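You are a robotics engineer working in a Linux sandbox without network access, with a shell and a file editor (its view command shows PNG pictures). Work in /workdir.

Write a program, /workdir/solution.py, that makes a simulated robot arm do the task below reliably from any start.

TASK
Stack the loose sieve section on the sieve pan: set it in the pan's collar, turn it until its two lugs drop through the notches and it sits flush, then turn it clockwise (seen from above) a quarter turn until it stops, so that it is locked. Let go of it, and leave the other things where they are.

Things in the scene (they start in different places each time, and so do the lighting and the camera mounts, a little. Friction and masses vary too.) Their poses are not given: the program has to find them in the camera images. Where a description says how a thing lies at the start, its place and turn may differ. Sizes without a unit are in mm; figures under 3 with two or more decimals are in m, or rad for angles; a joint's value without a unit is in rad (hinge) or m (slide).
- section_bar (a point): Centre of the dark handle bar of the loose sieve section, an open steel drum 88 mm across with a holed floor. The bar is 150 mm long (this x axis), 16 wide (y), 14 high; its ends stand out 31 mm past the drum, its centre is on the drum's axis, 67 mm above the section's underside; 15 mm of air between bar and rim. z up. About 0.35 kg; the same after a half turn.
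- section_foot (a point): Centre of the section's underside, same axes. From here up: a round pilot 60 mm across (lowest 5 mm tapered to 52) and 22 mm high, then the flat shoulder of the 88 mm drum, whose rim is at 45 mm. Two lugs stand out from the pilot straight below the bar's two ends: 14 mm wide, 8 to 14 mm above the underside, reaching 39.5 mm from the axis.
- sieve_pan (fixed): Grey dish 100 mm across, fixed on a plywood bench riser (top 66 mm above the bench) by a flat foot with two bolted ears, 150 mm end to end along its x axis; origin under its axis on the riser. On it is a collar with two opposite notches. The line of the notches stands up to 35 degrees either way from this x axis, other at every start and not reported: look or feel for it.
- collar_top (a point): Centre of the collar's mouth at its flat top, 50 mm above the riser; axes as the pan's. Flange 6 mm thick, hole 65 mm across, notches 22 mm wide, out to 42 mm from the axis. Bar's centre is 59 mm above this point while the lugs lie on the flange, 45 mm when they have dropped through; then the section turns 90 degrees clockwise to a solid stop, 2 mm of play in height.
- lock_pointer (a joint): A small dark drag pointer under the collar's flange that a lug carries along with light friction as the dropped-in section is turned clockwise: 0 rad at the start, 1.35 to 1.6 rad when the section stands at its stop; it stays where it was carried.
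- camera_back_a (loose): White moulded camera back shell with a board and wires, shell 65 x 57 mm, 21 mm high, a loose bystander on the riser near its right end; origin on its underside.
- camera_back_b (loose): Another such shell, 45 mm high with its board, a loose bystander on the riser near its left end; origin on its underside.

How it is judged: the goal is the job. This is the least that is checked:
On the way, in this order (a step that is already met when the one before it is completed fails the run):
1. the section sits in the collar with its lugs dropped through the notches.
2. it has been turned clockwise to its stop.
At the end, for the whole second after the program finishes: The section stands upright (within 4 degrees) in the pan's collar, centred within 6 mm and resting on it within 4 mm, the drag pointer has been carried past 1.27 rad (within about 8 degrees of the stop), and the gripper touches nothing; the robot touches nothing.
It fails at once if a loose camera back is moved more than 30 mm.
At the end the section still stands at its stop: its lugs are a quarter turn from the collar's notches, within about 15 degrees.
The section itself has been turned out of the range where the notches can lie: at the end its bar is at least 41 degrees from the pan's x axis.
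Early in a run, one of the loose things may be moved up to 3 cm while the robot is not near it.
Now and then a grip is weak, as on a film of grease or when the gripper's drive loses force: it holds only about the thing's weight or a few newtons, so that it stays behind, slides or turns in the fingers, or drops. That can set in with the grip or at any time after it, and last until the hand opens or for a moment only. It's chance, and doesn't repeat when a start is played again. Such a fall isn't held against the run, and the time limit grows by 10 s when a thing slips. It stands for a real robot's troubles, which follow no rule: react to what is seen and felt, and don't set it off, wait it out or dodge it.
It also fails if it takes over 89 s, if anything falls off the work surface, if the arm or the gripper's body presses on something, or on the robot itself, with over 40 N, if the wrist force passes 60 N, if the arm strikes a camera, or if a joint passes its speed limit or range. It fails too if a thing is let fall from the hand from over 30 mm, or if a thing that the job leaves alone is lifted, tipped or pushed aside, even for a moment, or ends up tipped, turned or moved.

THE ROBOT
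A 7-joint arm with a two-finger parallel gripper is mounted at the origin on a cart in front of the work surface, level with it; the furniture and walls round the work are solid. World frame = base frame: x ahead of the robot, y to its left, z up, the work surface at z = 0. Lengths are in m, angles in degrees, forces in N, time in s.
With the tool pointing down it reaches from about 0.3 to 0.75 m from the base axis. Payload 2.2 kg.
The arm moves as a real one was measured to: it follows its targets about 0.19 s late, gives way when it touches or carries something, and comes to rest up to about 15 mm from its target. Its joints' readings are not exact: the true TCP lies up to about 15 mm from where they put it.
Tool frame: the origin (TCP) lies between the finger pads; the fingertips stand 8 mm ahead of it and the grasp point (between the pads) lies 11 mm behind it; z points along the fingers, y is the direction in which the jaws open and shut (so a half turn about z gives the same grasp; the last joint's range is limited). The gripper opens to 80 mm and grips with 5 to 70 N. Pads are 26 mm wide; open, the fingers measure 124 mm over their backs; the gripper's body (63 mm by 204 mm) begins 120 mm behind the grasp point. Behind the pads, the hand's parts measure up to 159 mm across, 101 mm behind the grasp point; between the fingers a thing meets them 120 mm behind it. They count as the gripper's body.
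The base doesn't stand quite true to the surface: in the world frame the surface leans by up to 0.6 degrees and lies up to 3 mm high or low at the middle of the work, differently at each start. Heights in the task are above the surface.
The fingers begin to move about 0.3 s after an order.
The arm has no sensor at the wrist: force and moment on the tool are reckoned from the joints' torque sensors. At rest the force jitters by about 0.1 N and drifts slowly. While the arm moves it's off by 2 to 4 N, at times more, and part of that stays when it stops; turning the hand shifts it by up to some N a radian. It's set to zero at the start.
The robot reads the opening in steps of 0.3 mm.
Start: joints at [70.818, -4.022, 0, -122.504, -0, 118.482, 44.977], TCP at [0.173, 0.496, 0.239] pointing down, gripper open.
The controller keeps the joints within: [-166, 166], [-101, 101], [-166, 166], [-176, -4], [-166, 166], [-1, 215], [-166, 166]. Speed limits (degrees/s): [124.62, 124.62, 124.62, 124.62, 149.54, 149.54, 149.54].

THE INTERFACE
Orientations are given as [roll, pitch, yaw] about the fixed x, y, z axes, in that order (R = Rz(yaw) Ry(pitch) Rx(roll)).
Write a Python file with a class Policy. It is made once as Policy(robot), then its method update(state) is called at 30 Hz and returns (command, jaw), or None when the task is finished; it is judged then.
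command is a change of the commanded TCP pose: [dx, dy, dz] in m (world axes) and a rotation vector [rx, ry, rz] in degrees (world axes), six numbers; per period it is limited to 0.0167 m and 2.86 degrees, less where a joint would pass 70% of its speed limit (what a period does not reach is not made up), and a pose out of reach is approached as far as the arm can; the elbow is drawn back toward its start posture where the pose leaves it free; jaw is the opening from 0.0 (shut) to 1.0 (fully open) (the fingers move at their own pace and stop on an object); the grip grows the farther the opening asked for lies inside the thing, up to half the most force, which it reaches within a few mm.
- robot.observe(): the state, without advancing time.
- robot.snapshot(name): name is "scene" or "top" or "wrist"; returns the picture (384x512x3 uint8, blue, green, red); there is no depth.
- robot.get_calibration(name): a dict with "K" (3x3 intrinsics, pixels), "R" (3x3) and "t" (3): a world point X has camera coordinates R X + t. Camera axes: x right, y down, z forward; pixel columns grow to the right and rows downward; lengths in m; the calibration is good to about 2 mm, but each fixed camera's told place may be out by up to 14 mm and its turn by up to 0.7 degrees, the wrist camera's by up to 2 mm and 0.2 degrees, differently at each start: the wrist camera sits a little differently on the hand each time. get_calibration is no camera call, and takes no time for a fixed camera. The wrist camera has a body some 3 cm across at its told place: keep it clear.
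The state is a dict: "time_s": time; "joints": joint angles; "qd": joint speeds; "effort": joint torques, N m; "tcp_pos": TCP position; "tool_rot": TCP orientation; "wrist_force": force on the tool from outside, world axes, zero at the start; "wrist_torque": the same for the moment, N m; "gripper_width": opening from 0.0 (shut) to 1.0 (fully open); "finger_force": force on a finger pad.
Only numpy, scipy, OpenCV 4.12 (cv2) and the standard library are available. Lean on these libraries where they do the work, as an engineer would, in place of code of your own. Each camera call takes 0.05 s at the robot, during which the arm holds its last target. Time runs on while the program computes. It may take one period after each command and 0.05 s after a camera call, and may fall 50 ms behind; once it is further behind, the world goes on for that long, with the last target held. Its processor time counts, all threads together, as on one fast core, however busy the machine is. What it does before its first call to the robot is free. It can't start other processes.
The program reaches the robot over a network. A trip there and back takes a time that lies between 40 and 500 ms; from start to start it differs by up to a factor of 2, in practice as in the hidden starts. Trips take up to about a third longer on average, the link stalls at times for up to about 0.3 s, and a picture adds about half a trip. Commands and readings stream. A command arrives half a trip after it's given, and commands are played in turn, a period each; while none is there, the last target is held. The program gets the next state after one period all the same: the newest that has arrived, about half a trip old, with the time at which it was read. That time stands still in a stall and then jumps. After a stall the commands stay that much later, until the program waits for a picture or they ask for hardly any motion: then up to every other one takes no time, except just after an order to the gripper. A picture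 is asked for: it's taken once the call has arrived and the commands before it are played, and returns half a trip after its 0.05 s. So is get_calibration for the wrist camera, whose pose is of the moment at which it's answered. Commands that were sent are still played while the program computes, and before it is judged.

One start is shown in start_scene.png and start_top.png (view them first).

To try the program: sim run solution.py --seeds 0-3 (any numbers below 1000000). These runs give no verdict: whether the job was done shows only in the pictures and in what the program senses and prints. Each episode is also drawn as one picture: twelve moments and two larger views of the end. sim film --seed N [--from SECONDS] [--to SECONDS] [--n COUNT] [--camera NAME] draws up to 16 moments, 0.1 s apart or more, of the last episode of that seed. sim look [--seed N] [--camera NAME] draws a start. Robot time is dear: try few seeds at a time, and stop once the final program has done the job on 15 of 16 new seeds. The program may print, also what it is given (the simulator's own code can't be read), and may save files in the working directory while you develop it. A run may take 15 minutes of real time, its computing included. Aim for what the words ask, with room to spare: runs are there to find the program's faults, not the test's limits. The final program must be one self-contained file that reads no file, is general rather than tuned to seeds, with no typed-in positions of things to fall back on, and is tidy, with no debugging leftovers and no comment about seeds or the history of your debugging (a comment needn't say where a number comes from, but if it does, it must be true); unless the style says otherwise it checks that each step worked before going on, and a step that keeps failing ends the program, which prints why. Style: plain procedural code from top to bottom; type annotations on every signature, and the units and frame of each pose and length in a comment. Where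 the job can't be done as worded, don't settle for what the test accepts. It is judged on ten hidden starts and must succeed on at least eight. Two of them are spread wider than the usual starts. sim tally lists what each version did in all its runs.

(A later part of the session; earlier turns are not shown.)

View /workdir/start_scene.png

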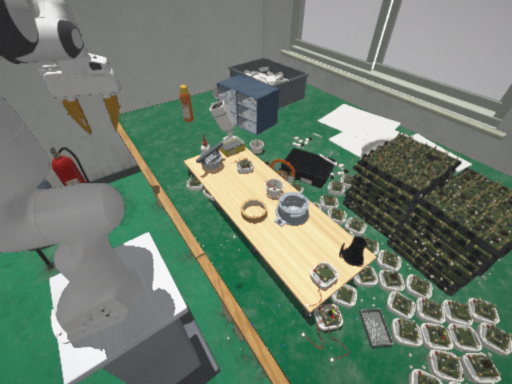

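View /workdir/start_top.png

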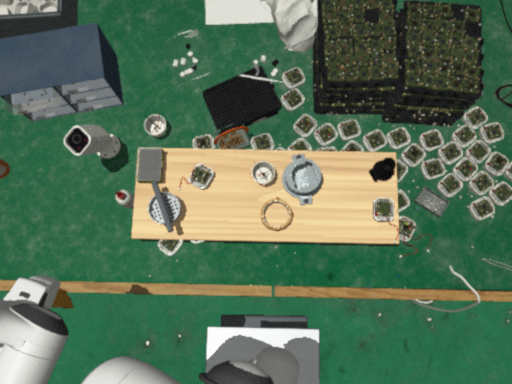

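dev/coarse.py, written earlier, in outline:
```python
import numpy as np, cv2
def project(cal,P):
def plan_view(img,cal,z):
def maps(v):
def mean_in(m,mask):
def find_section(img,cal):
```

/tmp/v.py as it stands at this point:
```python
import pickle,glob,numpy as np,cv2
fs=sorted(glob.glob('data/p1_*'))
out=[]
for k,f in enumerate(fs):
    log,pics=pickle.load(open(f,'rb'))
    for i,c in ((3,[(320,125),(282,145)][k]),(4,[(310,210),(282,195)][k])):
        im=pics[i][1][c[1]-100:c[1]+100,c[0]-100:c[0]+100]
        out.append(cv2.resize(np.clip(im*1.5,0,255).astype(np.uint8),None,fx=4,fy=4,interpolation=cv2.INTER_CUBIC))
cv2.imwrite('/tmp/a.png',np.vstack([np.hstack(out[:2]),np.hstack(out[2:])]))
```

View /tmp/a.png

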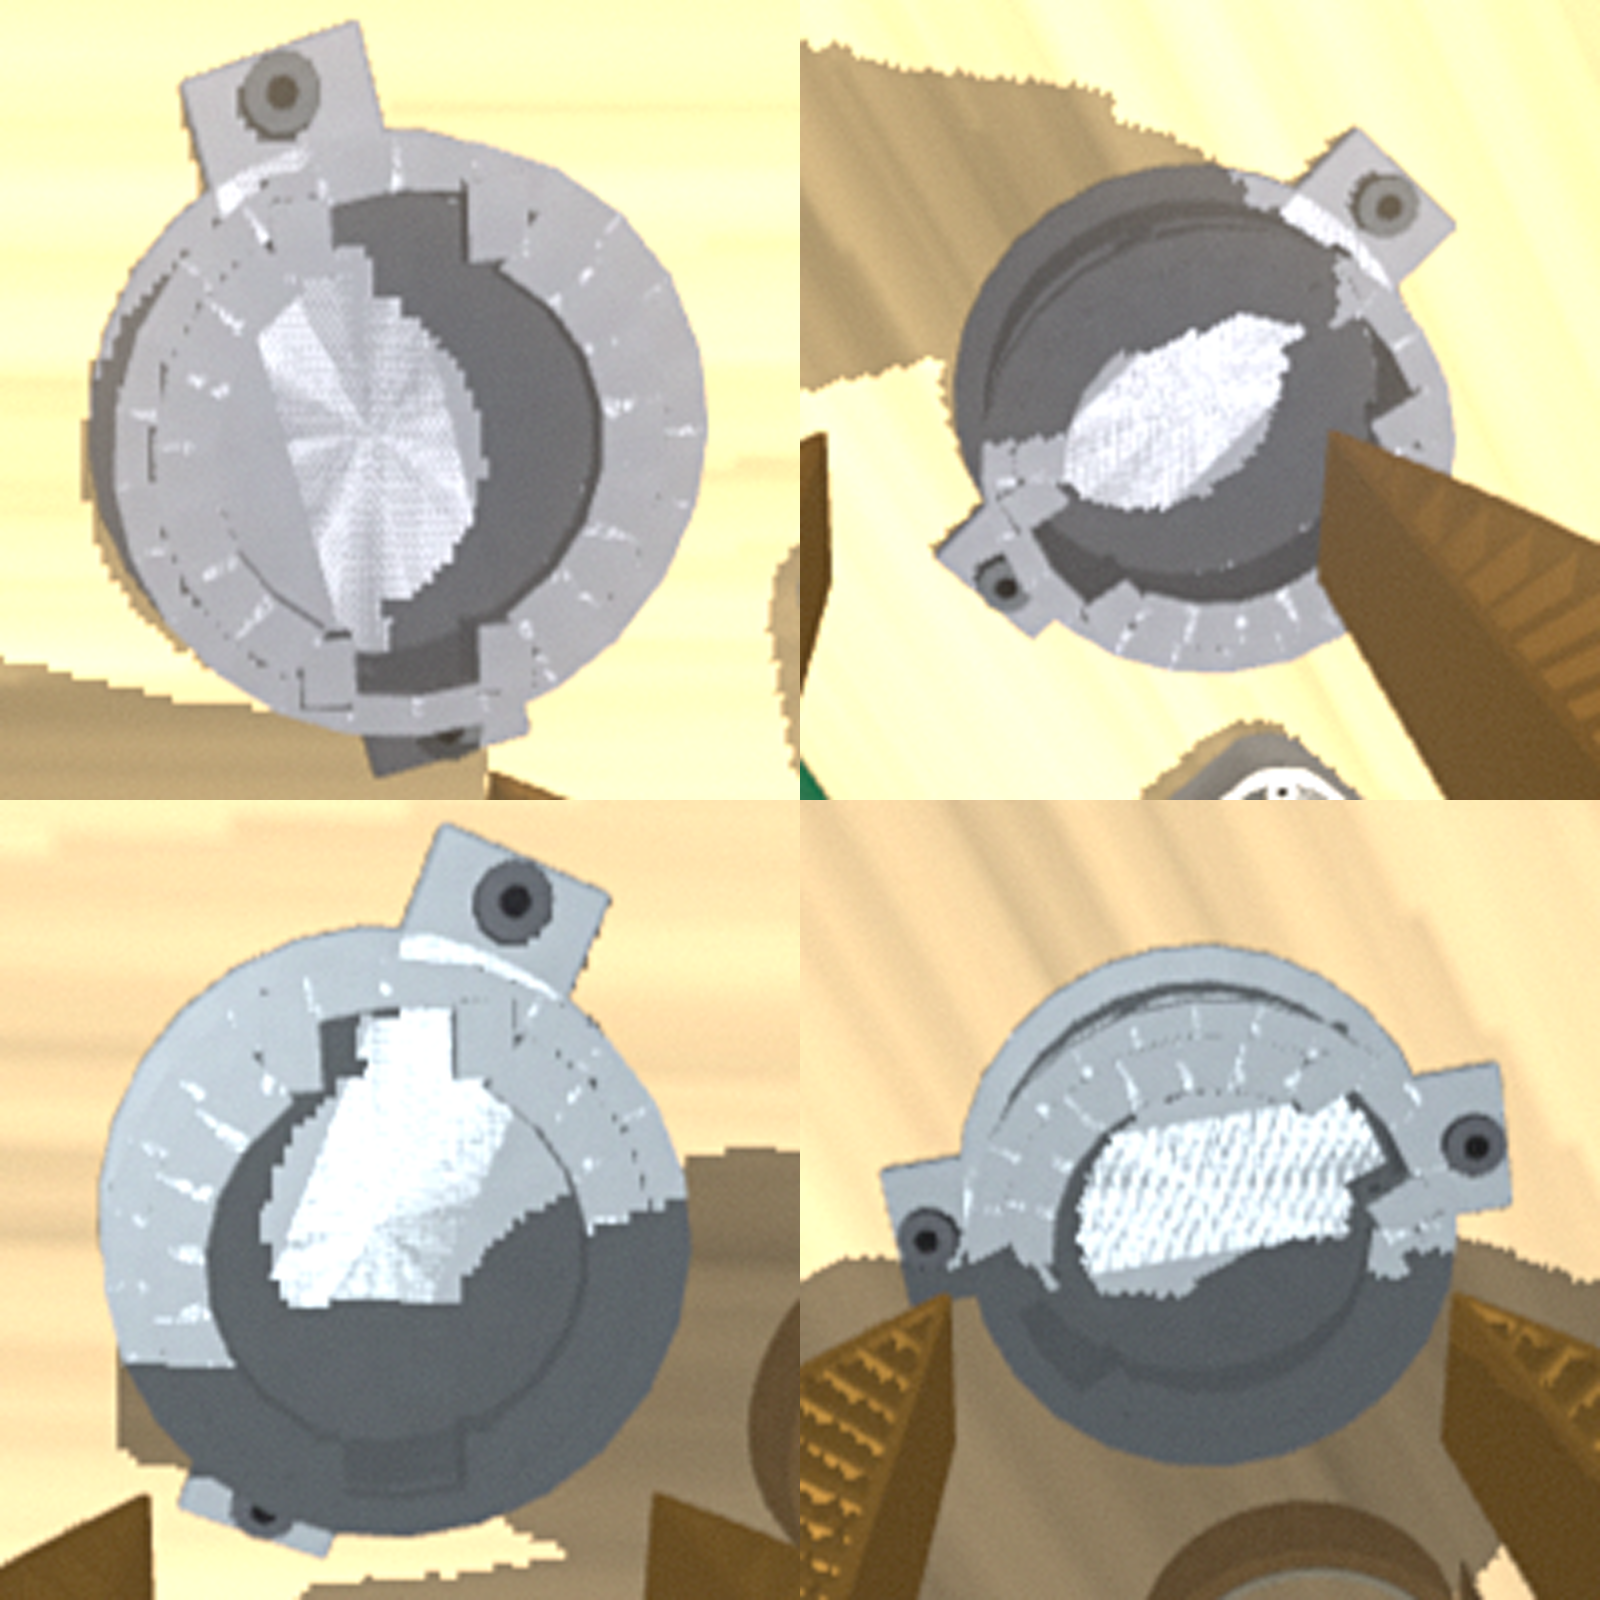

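```bash
cd /workdir; cat > /tmp/g.py <<'E'
import pickle,glob,numpy as np,cv2,sys
sys.path.insert(0,'dev')
from coarse import project
from scipy.optimize import least_squares
from scipy.ndimage import map_coordinates
np.set_printoptions(precision=4,suppress=True)
fs=sorted(glob.glob('data/p1_*'))
def back(cal,uv,z):
    o=-cal['R'].T@cal['t']; r=np.c_[uv,np.ones(len(uv))]@np.linalg.inv(cal['K']).T@cal['R']
    return o+r*((z-o[2])/r[:,2:])
out=[]
for f,c0 in zip(fs,[(0.5175,-0.1475),(0.5225,0.115)]):
    log,pics=pickle.load(open(f,'rb'))
    V=[]
    for n,im,cal,st in pics[1:5]:
        b,g,r=cv2.split(im.astype(np.float32)); w=(r-b)/(r+b+10)
        m=(w<0.1).astype(np.uint8); nl,lab=cv2.connectedComponents(m)
        u=project(cal,np.array([*c0,0.1])).astype(int)
        m=(lab==lab[u[1],u[0]]).astype(np.uint8)
        ww=cv2.resize(w,None,fx=4,fy=4,interpolation=cv2.INTER_LINEAR); mm=cv2.resize(cv2.dilate(m,np.ones((3,3))),None,fx=4,fy=4,interpolation=cv2.INTER_NEAREST)
        c=max(cv2.findContours(((ww<0.1)&(mm>0)).astype(np.uint8),cv2.RETR_EXTERNAL,cv2.CHAIN_APPROX_NONE)[0],key=len)[::4,0]
        V.append((cal,(c+0.5)/4-0.5))
    def res(p):
        o=[]
        for cal,uv in V:
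            d1=np.linalg.norm(back(cal,uv,p[2])[:,:2]-p[:2],axis=1)-p[3]
            d2=np.linalg.norm(back(cal,uv,p[2]-p[5])[:,:2]-p[:2],axis=1)-p[4]
            o.append(np.minimum(d1,d2))
        return np.concatenate(o)*1000
    p=np.array([*c0,0.116,0.046,0.05,0.047])
    for s in (3,1,0.4): p=least_squares(res,p,loss='cauchy',f_scale=s,x_scale=0.001).x
    print(p,np.median(abs(res(p))))
    for n,im,cal,st in pics[1:5]:
        c=0.0004; plane=np.array([[0,-c,p[0]+0.08],[-c,0,p[1]+0.08],[0,0,p[2]]])
        H=cal['K']@(cal['R']@plane+np.outer(cal['t'],[0,0,1]))
        v=cv2.warpPerspective(im,H,(400,400),flags=cv2.INTER_CUBIC|cv2.WARP_INVERSE_MAP)
        v=np.clip(v*1.4,0,255).astype(np.uint8)
        a=np.radians(np.arange(0,360,4))
        for r in (0.0325,0.042,p[3]):
            for x in a: v[int(200.5+r/c*np.cos(x)),int(200.5+r/c*np.sin(x))]=(0,0,255)
        out.append(v)
cv2.imwrite('/tmp/a.png',np.vstack([np.hstack(out[:4]),np.hstack(out[4:])]))
E
python3 /tmp/g.py
```

View /tmp/a.png

```text
[ 0.5358 -0.1813  0.0996  0.0581  0.0408  0.0461] 2.7189220263105396
[0.5306 0.1109 0.1291 0.0492 0.0568 0.0447] 0.9091901264299609
```

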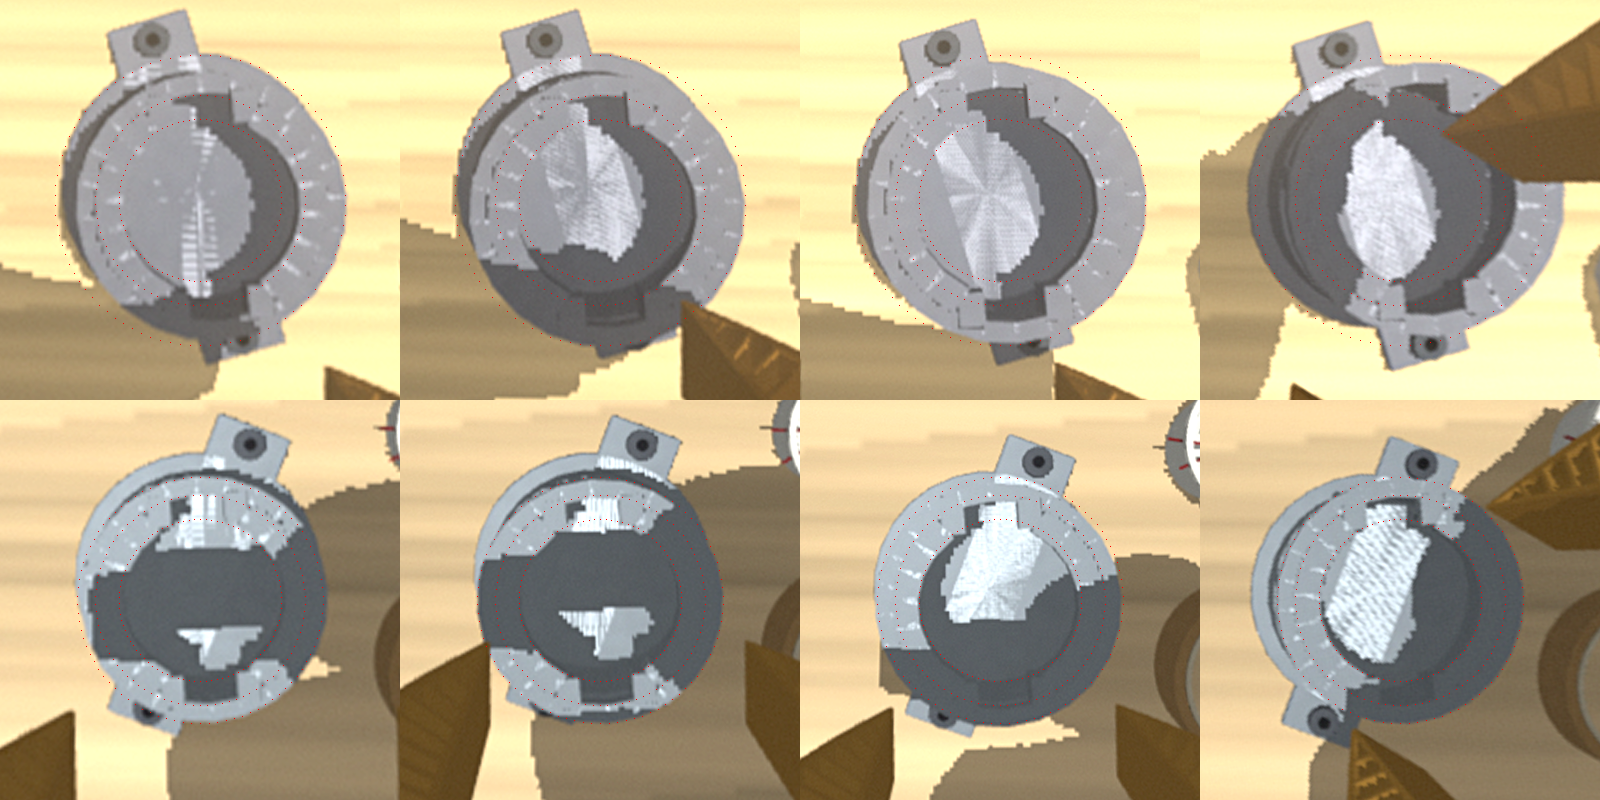

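```bash
cd /workdir; sed -i 's/p=np.array(\[\*c0,0.116,0.046,0.05,0.047\])/V=V[:3]; p=np.array([*c0,0.116,0.049,0.057,0.045]); p[1]-=0.035*(c0[1]<0); p[0]+=0.015/; s/for s in (3,1,0.4)/for s in (1,0.4,0.2)/' /tmp/g.py; python3 /tmp/g.py
```

View /tmp/a.png

```text
[ 0.5347 -0.1825  0.1068  0.0536  0.0598  0.0415] 0.903842761843042
[0.5278 0.1104 0.121  0.0507 0.0593 0.0467] 0.768616148731631
```

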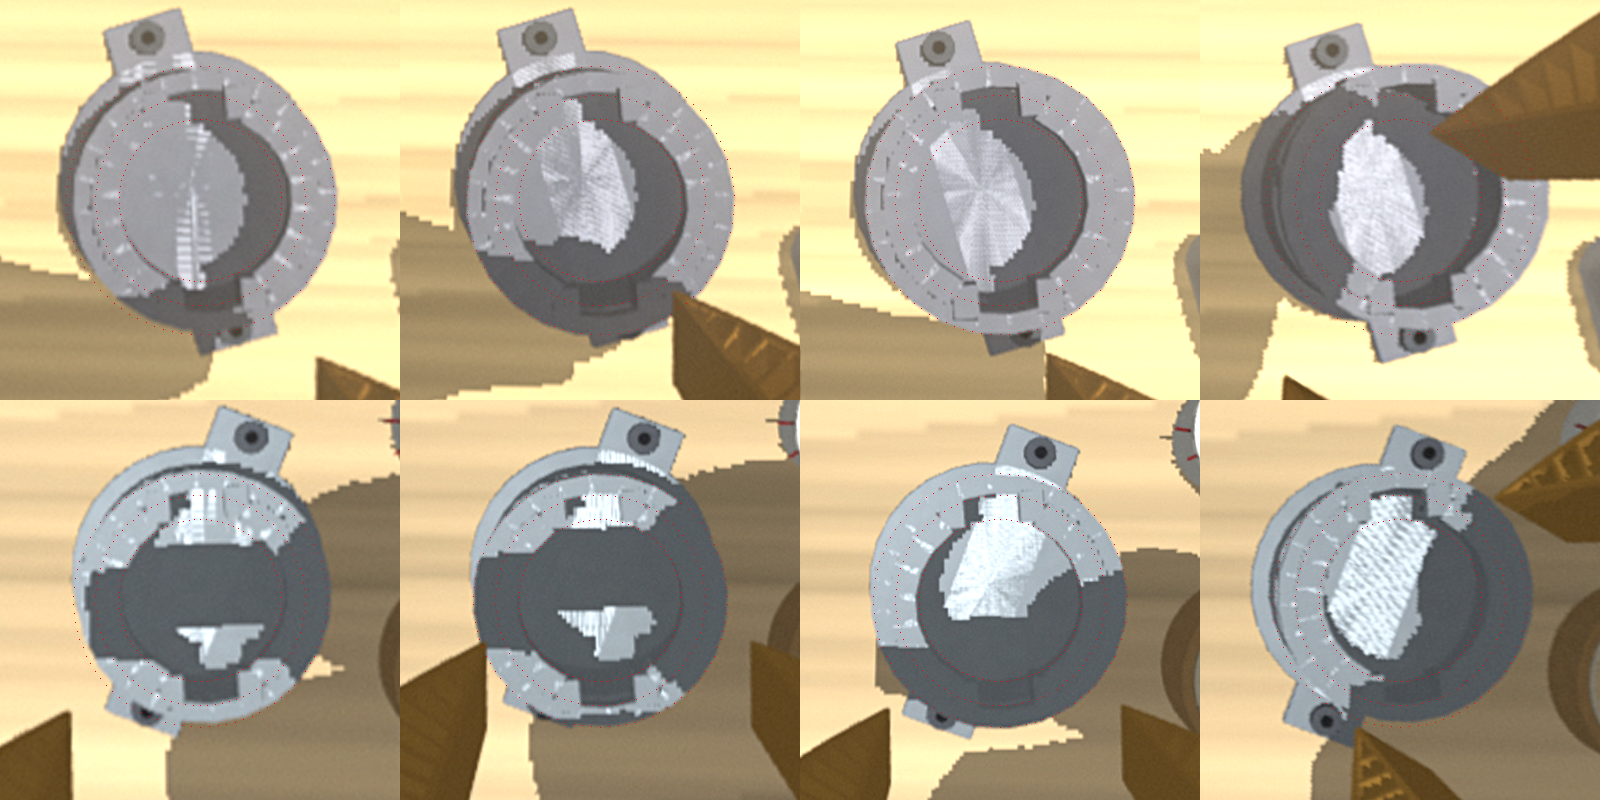

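```bash
cd /workdir; cat > /tmp/g2.py <<'E'
exec(open('/tmp/g.py').read().split('out=[]')[0])
import matplotlib
E
python3 /tmp/g2.py; cat > /tmp/g2.py <<'E'
exec(open('/tmp/g.py').read().split('out=[]')[0])
out=[]
for f,c0 in zip(fs,[(0.535,-0.1825),(0.528,0.110)]):
    log,pics=pickle.load(open(f,'rb'))
    for n,im,cal,st in pics[1:5]:
        b,g,r=cv2.split(im.astype(np.float32)); w=(r-b)/(r+b+10)
        m=(w<0.1).astype(np.uint8); nl,lab=cv2.connectedComponents(m)
        u=project(cal,np.array([*c0,0.1])).astype(int)
        m=(lab==lab[u[1],u[0]]).astype(np.uint8)
        ww=cv2.resize(w,None,fx=4,fy=4,interpolation=cv2.INTER_LINEAR); mm=cv2.resize(cv2.dilate(m,np.ones((3,3))),None,fx=4,fy=4,interpolation=cv2.INTER_NEAREST)
        c=max(cv2.findContours(((ww<0.1)&(mm>0)).astype(np.uint8),cv2.RETR_EXTERNAL,cv2.CHAIN_APPROX_NONE)[0],key=len)[::4,0]
        uv=(c+0.5)/4-0.5
        def res(p):
            d1=np.linalg.norm(back(cal,uv,p[2])[:,:2]-p[:2],axis=1)-0.05
            d2=np.linalg.norm(back(cal,uv,p[2]-0.046)[:,:2]-p[:2],axis=1)-p[3]
            return np.minimum(d1,d2)*1000
        p=np.array([*c0,0.12,0.058])
        for s in (2,1,0.4,0.2): p=least_squares(res,p,loss='cauchy',f_scale=s,x_scale=0.001).x
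        print(p,np.median(abs(res(p))),st['tcp_pos'],st['tool_rot'],st['joints'])
        c=0.0004; plane=np.array([[0,-c,p[0]+0.08],[-c,0,p[1]+0.08],[0,0,p[2]]])
        H=cal['K']@(cal['R']@plane+np.outer(cal['t'],[0,0,1]))
        v=cv2.warpPerspective(im,H,(400,400),flags=cv2.INTER_CUBIC|cv2.WARP_INVERSE_MAP)
        v=np.clip(v*1.4,0,255).astype(np.uint8)
        a=np.radians(np.arange(0,360,2))
        for r in (0.0325,0.042,.05):
            for x in a: v[int(200.5+r/c*np.cos(x)),int(200.5+r/c*np.sin(x))]=(0,0,255)
        out.append(v)
cv2.imwrite('/tmp/a.png',np.vstack([np.hstack(out[:4]),np.hstack(out[4:])]))
E
python3 /tmp/g2.py
```

View /tmp/a.png

```text
[ 0.5362 -0.1843  0.1153  0.0587] 0.4388890891601008 [ 0.5107 -0.1485  0.2477] [179.1882   0.6069  -0.5918] [   0.082    -3.0675  -15.5797 -119.8747   -1.9715  116.5281   30.9775]
[ 0.5374 -0.1798  0.1216  0.0566] 0.4288362897489559 [ 0.5151 -0.1501  0.186 ] [179.1694   1.1797  -0.5718] [  -6.2898    1.8118   -9.5083 -123.5222   -0.9839  124.3849   30.3069]
[ 0.5366 -0.1791  0.1218  0.0564] 0.2779846410540521 [ 0.4789 -0.1492  0.1563] [179.7218   1.1999  -0.6696] [ -10.7376   -1.3906   -6.2728 -132.2155   -0.9839  129.7557   29.2731]
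[ 0.5369 -0.1821  0.121   0.057 ] 0.31305815701323375 [ 0.5158 -0.1491  0.1872] [179.0218   0.5815  59.3883] [ -12.9462    0.4763   -2.8161 -125.38     -0.9837  126.6482  -29.5964]
[0.5313 0.109  0.1271 0.0576] 0.3774860214369527 [0.5166 0.1096 0.2477] [179.1707   0.3742   0.9321] [  24.9123   -3.542   -12.3431 -120.4195   -1.6673  116.4153   57.3868]
[0.5292 0.1105 0.1244 0.058 ] 0.2442392674689986 [0.5216 0.1106 0.186 ] [178.8824   0.7474   0.4859] [  19.9963    1.2959   -7.6274 -124.1388   -0.9311  124.4583   57.3868]
[0.5289 0.1115 0.1262 0.0575] 0.24858569495593216 [0.4848 0.1122 0.1563] [179.214    0.975    0.9209] [  17.8126   -1.9932   -4.5052 -132.9438   -0.9312  129.8321   57.9648]
[0.5324 0.1178 0.1401 0.0507] 0.9162077265051083 [0.5217 0.1126 0.1872] [178.9192   0.0067  59.3574] [  15.3592   -0.0397   -2.8446 -126.0092   -0.9312  126.7498   -1.3136]
Traceback (most recent call last):
  File "/tmp/g2.py", line 2, in <module>
    import matplotlib
ModuleNotFoundError: No module named 'matplotlib'
```

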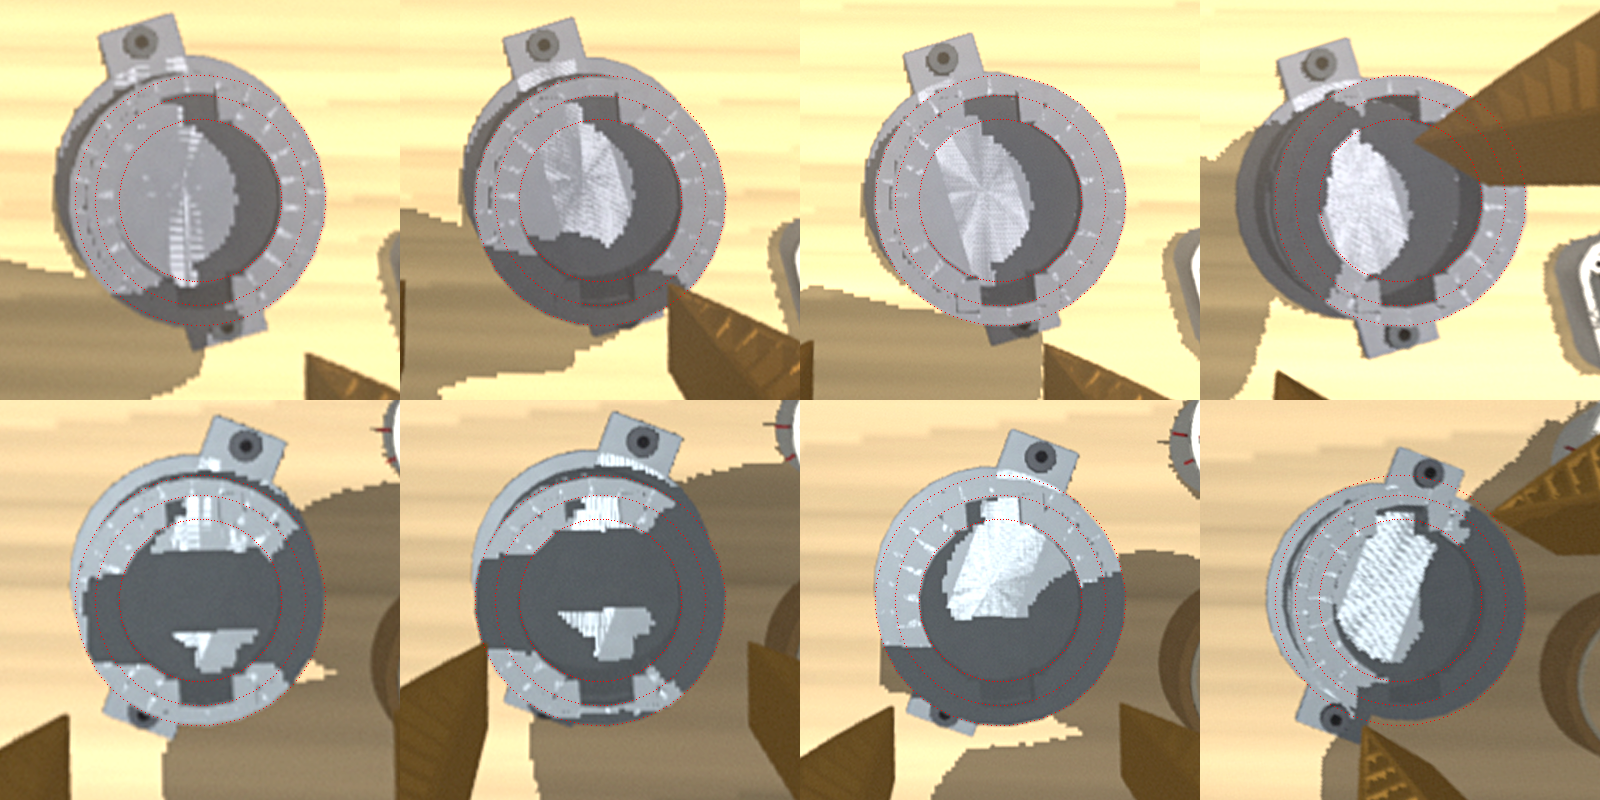

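```bash
cd /workdir; cat > /tmp/l.py <<'E'
import pickle,glob,numpy as np
np.set_printoptions(precision=1,suppress=True,linewidth=200)
log,pics=pickle.load(open(sorted(glob.glob('data/p1_*'))[0],'rb'))
for i,(st,p,y,j) in enumerate(log):
    if i%5==0 and (i<330 or i>540): print(i,round(st['time_s'],2),p*1000,(st['tcp_pos']-p)*1000,round(y,1),st['tool_rot'],st['wrist_force'],st['wrist_torque']*10,round(st['gripper_width'],2))
E
python3 /tmp/l.py
```

```text
0 0.0 [172.4 495.7 238.4] [0. 0. 0.] 70.8 [-180.     0.1   70.8] [0. 0. 0.] [ 0.  -0.1  0. ] 1.0
5 0.55 [178.  491.1 240.4] [-5.6  4.6 -1.9] 69.8 [180.    0.1  70.8] [-0.1  0.1  0.2] [ 0.2 -0.1  0.1] 1.0
10 0.72 [194.1 477.9 246. ] [-21.7  17.8  -7.5] 67.1 [-180.     0.1   70.8] [-0.1  0.   0. ] [ 0. -0.  0.] 1.0
15 0.88 [218.7 457.7 254.5] [-45.3  37.6 -16. ] 62.8 [-180.     0.1   70.7] [-1.2  1.4 -0.1] [0.6 0.9 1. ] 1.0
20 1.05 [248.6 433.2 264.8] [-64.1  58.1 -25.9] 57.6 [-179.9    0.    69.4] [-0.9  0.6 -0.8] [0.4 1.2 0.3] 1.0
25 1.22 [280.1 407.4 275.8] [-72.7  71.  -32.3] 52.1 [-179.8    0.    66. ] [-0.7  1.5  0.5] [ 1.5 -0.1  0.9] 1.0
30 1.38 [309.2 383.5 285.9] [-72.5  73.1 -32.5] 47.1 [-179.6    0.    61.3] [0.  1.8 0.3] [ 0.8 -0.2  0.8] 1.0
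35 1.55 [332.3 364.5 293.9] [-63.7  65.6 -28.2] 43.1 [-179.3   -0.1   56. ] [-1.2  1.7 -0.6] [-0.1  0.6  1.7] 1.0
40 1.72 [346.4 353.  298.8] [-47.3  49.8 -22.3] 40.6 [-179.2   -0.2   50.7] [-2.   0.4 -0.3] [-0.5  0.6  1.6] 1.0
45 1.88 [350.  349.9 300. ] [-26.2  28.3 -16.1] 40.0 [-179.1   -0.2   46.1] [-1.1 -0.2  0.7] [-0.6 -0.6  0.6] 1.0
50 2.05 [351.5 345.5 299.5] [-10.4  15.7  -9.9] 39.6 [-179.    -0.3   42.8] [-1.3 -0.8 -1.1] [-1.7  0.9  0.3] 1.0
55 2.22 [355.1 335.  298.5] [-5.3 18.7 -5.5] 38.8 [-179.    -0.3   41.1] [-1.6 -0.8  0.1] [-0.8  0.1  0.4] 1.0
60 2.38 [360.6 318.6 296.8] [-9.  33.  -3.6] 37.5 [-179.    -0.3   40.6] [-3.   2.1 -1.1] [0.1 1.8 2.6] 1.0
65 2.55 [367.9 296.8 294.7] [-13.1  50.2  -1.4] 35.7 [-179.    -0.1   40. ] [-2.6  1.1 -0. ] [0.4 0.9 1.4] 1.0
70 2.72 [376.9 270.  292. ] [-15.   66.    1.5] 33.6 [-179.2   -0.    38.6] [-2.8  1.7 -1.3] [0.2 1.8 1.9] 1.0
75 2.88 [387.4 239.  288.8] [-17.9  78.7   3.3] 31.1 [-179.4    0.1   36.8] [-4.2  0.3 -0.1] [0.4 1.2 1.1] 1.0
80 3.05 [399.  204.6 285.4] [-21.3  88.3   4.8] 28.3 [-179.6    0.4   34.4] [-2.5  0.4 -0.1] [0.6 0.6 0.8] 1.0
85 3.22 [411.4 167.5 281.7] [-24.3  95.1   6.2] 25.3 [-179.7    0.6   31.6] [-3.3  2.   0.1] [1.  0.9 2.1] 1.0
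90 3.38 [424.5 128.8 277.8] [-27.1  99.3   7.3] 22.2 [-179.8    0.9   28.9] [-4.9 -0.2  0.7] [0.4 0.6 0.8] 1.0
95 3.55 [437.7  89.4 273.8] [-29.7 101.1   8.2] 19.0 [-179.8    1.2   26. ] [-2.5  2.   0.2] [0.8 0.3 1.9] 1.0
100 3.72 [450.9  50.3 269.9] [-31.3 101.2   8.8] 15.9 [-179.7    1.3   22.9] [-4.6  0.8  0. ] [0.5 1.1 1.3] 1.0
105 3.88 [463.6  12.5 266.1] [-31.8  99.6   8.8] 12.9 [-179.7    1.2   19.8] [-3.7  0.5  1.1] [ 0.3 -0.3  0.6] 1.0
110 4.05 [475.6 -23.1 262.5] [-33.2  95.8  10. ] 10.0 [-179.5    0.8   16.6] [-4.6  0.5  0.4] [0.  0.8 0.5] 1.0
115 4.22 [486.6 -55.6 259.2] [-34.8  90.3   9.3] 7.4 [-179.2    0.4   13.6] [-6.2  0.5 -0.7] [-0.   2.5  0.6] 1.0
120 4.38 [496.2 -84.1 256.4] [-35.4  82.2   6.7] 5.1 [-179.2    0.3   10.7] [-6.   2.2 -1. ] [0.3 2.8 1.5] 1.0
125 4.55 [ 504.2 -108.   254. ] [-33.2  70.9   5.6] 3.2 [-179.7    0.2    8.1] [-4.9  2.9  0.4] [0.6 1.4 2. ] 1.0
130 4.72 [ 510.5 -126.6  252.1] [-29.8  57.2   4.7] 1.7 [179.6   0.3   5.8] [-6.2  1.6  0.6] [0.2 1.4 0.9] 1.0
135 4.88 [ 514.8 -139.5  250.8] [-25.5  43.9   3.3] 0.6 [179.5   0.3   3.7] [-6.1  0.6  0.7] [-0.   1.2 -0.3] 1.0
140 5.05 [ 517.1 -146.4  250.1] [-20.4  29.6   1.6] 0.1 [179.4   0.4   2. ] [-7.   1.5  0.1] [0.4 1.9 0. ] 1.0
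145 5.22 [ 517.5 -147.5  250. ] [-15.   13.9  -0.3] 0.0 [179.4   0.5   0.7] [-5.5  2.5 -0. ] [0.5 1.7 1. ] 1.0
150 5.38 [ 517.5 -147.5  250. ] [-10.8   3.   -1.7] 0.0 [179.4   0.6  -0.2] [-6.3  1.1  0.2] [ 0.   1.8 -0.3] 1.0
155 5.55 [ 517.5 -147.5  250. ] [-8.1 -1.1 -2.5] 0.0 [179.3   0.6  -0.5] [-5.9  1.6 -0.2] [0.6 1.9 0.1] 1.0
160 5.72 [ 517.5 -147.5  250. ] [-6.9 -0.9 -2.7] 0.0 [179.3   0.6  -0.6] [-7.7  1.   0.1] [ 0.5  2.  -1. ] 1.0
165 5.88 [ 517.5 -147.5  250. ] [-6.6 -0.5 -2.5] 0.0 [179.2   0.6  -0.5] [-7.6  0.6  0.4] [ 0.3  1.9 -1.3] 1.0
170 6.05 [ 517.5 -147.5  250. ] [-6.6 -0.6 -2.3] 0.0 [179.2   0.6  -0.6] [-7.7  0.7  0.5] [ 0.3  1.9 -1.3] 1.0
175 6.88 [ 517.5 -147.5  247. ] [-6.8 -0.9  0.6] 0.0 [179.2   0.6  -0.6] [-7.5  1.8  0.4] [ 0.7  2.  -0.4] 1.0
180 7.04 [ 517.5 -147.5  220. ] [-6.8 -0.9 27.7] 0.0 [179.2   0.6  -0.6] [-6.9  1.7  0.4] [ 0.7  1.7 -0.2] 1.0
185 7.21 [ 517.5 -147.5  193. ] [-6.8 -0.8 54.5] 0.0 [179.2   0.6  -0.6] [-7.4  0.9  1.1] [ 0.4  1.6 -0.8] 1.0
190 7.38 [ 517.5 -147.5  190. ] [-4.  -1.3 49.4] 0.0 [179.2   0.5  -0.6] [-5.4 -0.2  3. ] [-0.2  0.1 -1.5] 1.0
195 7.54 [ 517.5 -147.5  190. ] [-2.6 -1.7 21.5] 0.0 [179.2   0.6  -0.5] [-6.   1.7 -0.5] [0.9 1.7 0.1] 1.0
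200 7.71 [ 517.5 -147.5  190. ] [-3.7 -2.1 -1. ] 0.0 [179.1   1.3  -0.5] [-5.5  1.4  0.3] [ 0.4  0.4 -0.4] 1.0
205 7.88 [ 517.5 -147.5  190. ] [-2.9 -2.4 -4. ] 0.0 [179.1   1.3  -0.5] [-5.2  0.7  1. ] [ 0.4  0.5 -0.7] 1.0
210 8.04 [ 517.5 -147.5  190. ] [-2.6 -2.7 -3.9] 0.0 [179.1   1.2  -0.6] [-5.2 -0.5  1.6] [-0.2  0.1 -1.4] 1.0
215 8.21 [ 517.5 -147.5  190. ] [-2.5 -2.7 -3.9] 0.0 [179.1   1.2  -0.6] [-5.3  0.4  1.7] [ 0.  -0.  -0.9] 1.0
220 9.03 [ 513.1 -147.5  186.7] [ 1.9 -2.5 -0.7] 0.0 [179.2   1.2  -0.6] [-6.1  0.3  1.4] [ 0.1  0.6 -1.2] 1.0
225 9.2 [ 493.  -147.5  171.7] [22.  -2.5 14.4] 0.0 [179.2   1.2  -0.6] [-6.2  0.3  1.6] [-0.1  0.3 -1.2] 1.0
230 9.37 [ 478.  -147.5  160.4] [37.  -2.6 25.4] 0.0 [179.2   1.2  -0.6] [-5.8  0.   2.2] [ 0.1  0.1 -1.4] 1.0
235 9.53 [ 477.5 -147.5  160. ] [30.9 -3.5 17.4] 0.0 [179.3   1.2  -0.6] [-5.8  1.5  1.1] [ 0.6  0.3 -0.4] 1.0
240 9.7 [ 477.5 -147.5  160. ] [13.7 -4.2  0.8] 0.0 [179.6   1.5  -0.7] [-6.1  1.6  0.4] [0.4 1.2 0. ] 1.0
245 9.87 [ 477.5 -147.5  160. ] [ 2.9 -3.5 -6.3] 0.0 [179.8   1.6  -0.8] [-6.3  0.1 -1.3] [ 0.3  2.8 -1.1] 1.0
250 10.03 [ 477.5 -147.5  160. ] [ 1.5 -2.1 -4.9] 0.0 [179.8   1.3  -0.7] [-5.4  0.2 -0.2] [ 0.2  1.7 -1.3] 1.0
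255 10.2 [ 477.5 -147.5  160. ] [ 1.7 -1.5 -3.5] 0.0 [179.8   1.2  -0.6] [-4.   0.1  0.2] [ 0.2  1.2 -0.9] 1.0
260 10.37 [ 477.5 -147.5  160. ] [ 1.6 -1.5 -3.5] 0.0 [179.7   1.2  -0.7] [-4.5 -0.2 -0.2] [ 0.2  1.4 -1.1] 1.0
265 11.19 [ 478.2 -147.5  160.5] [ 0.7 -1.7 -4.2] 1.1 [179.7   1.2  -0.7] [-3.9  0.6  0.1] [ 0.3  0.8 -0.4] 1.0
270 11.36 [ 481.  -147.5  162.6] [-2.1 -1.7 -6.3] 5.3 [179.7   1.2  -0.7] [-3.9  0.3  0.1] [ 0.2  1.1 -0.7] 1.0
275 11.53 [ 485.6 -147.5  166.1] [-6.7 -1.5 -9.8] 12.2 [179.7   1.2  -0.3] [-3.9 -0.1 -0.2] [ 0.   1.1 -1.2] 1.0
280 11.69 [ 491.6 -147.5  170.6] [-12.4  -1.  -14. ] 21.1 [179.8   1.2   2.3] [-6.  -0.4 -1.2] [ 0.1  2.6 -1.5] 1.0
285 11.86 [ 498.2 -147.5  175.5] [-17.7  -0.3 -17.7] 31.0 [179.8   1.1   7.5] [-5.1 -0.6 -1.2] [ 0.1  2.6 -1.3] 1.0
290 12.03 [ 504.7 -147.5  180.4] [-19.   -0.3 -18.2] 40.8 [179.6   0.6  15.1] [-5.2 -0.3 -0.1] [ 0.   1.8 -0.2] 1.0
295 12.19 [ 510.4 -147.5  184.7] [-17.5  -0.6 -16. ] 49.4 [179.2   0.   24.3] [-4.6  1.2 -0.2] [0.2 1.9 1.5] 1.0
300 12.36 [ 514.7 -147.5  187.9] [-16.   -0.5 -12.5] 55.8 [178.9  -0.   34.1] [-3.9 -0.4 -0.6] [-0.4  2.3  0.5] 1.0
305 12.53 [ 517.1 -147.5  189.7] [-12.7  -0.6  -8.9] 59.4 [178.8   0.1  43.3] [-2.5  0.1 -0.2] [-0.3  1.5  1.3] 1.0
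310 12.69 [ 517.5 -147.5  190. ] [-7.9 -0.9 -5.6] 60.0 [178.8   0.3  50.9] [-2.3  0.  -1.5] [-1.1  2.2  1.1] 1.0
315 12.86 [ 517.5 -147.5  190. ] [-4.1 -1.2 -3.4] 60.0 [178.9   0.5  56.2] [-1.6  1.  -0.4] [-0.4  1.   1.7] 1.0
320 13.03 [ 517.5 -147.5  190. ] [-2.1 -1.5 -2.6] 60.0 [179.    0.6  58.6] [-1.5 -0.8  0.7] [-0.3  0.2  0.4] 1.0
325 13.19 [ 517.5 -147.5  190. ] [-1.7 -1.6 -2.7] 60.0 [179.    0.6  59.2] [-2.3 -0.4 -0.3] [-0.6  1.   1.1] 1.0
545 23.16 [555. 160. 190.] [-0.8 -1.2 -4.5] 108.0 [-179.2   -0.3  108.6] [2.1 3.8 1.3] [ 1.3 -1.2 -1.8] 0.5
550 23.32 [555. 160. 190.] [-0.8 -1.2 -4.5] 108.0 [-179.2   -0.3  108.6] [1.7 3.8 1.1] [ 1.2 -1.2 -1.7] 0.5
555 23.49 [555. 160. 190.] [-0.8 -1.3 -4.5] 108.0 [-179.2   -0.3  108.6] [2.2 4.  1.4] [ 1.1 -1.4 -2. ] 0.47
560 23.66 [555. 160. 190.] [-0.8 -1.4 -4.5] 108.0 [-179.1   -0.2  108.6] [2.3 4.  1. ] [ 1.1 -1.4 -2.2] 0.27
565 23.82 [555. 160. 190.] [-0.8 -1.4 -4.6] 108.0 [-179.1   -0.2  108.6] [3.1 3.8 1.1] [ 1.1 -1.5 -2.6] 0.2
```

```bash
cd /workdir; cat > /tmp/v.py <<'E'
import pickle,glob,numpy as np,cv2,scipy
print(scipy.__version__)
fs=sorted(glob.glob('data/p1_*'))
out=[]
for k,f in enumerate(fs):
    log,pics=pickle.load(open(f,'rb'))
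    im=pics[6][1][90:370,220:400]
    out.append(cv2.resize(np.clip(im*1.6,0,255).astype(np.uint8),None,fx=4,fy=4,interpolation=cv2.INTER_CUBIC))
    for uv in ([(320,190),(322,260),(295,245),(280,120),(350,100),(400,300),(100,330),(30,200)],[(315,130),(312,250),(290,185),(240,200),(150,200),(400,300),(100,330),(130,50)])[k]: print(uv,pics[6][1][uv[1],uv[0]])
cv2.imwrite('/tmp/a.png',np.hstack(out))
E
python3 /tmp/v.py
```

View /tmp/a.png

```text
1.16.1
(320, 190) [52 65 72]
(322, 260) [93 90 89]
(295, 245) [82 83 84]
(280, 120) [ 81 110 126]
(350, 100) [ 80 110 127]
(400, 300) [22 51 70]
(100, 330) [29 64 90]
(30, 200) [ 77 118 151]
(315, 130) [86 82 78]
(312, 250) [44 40 40]
(290, 185) [118 114 110]
(240, 200) [62 81 93]
(150, 200) [126 164 188]
(400, 300) [27 53 73]
(100, 330) [26 56 75]
(130, 50) [129 130 127]
```

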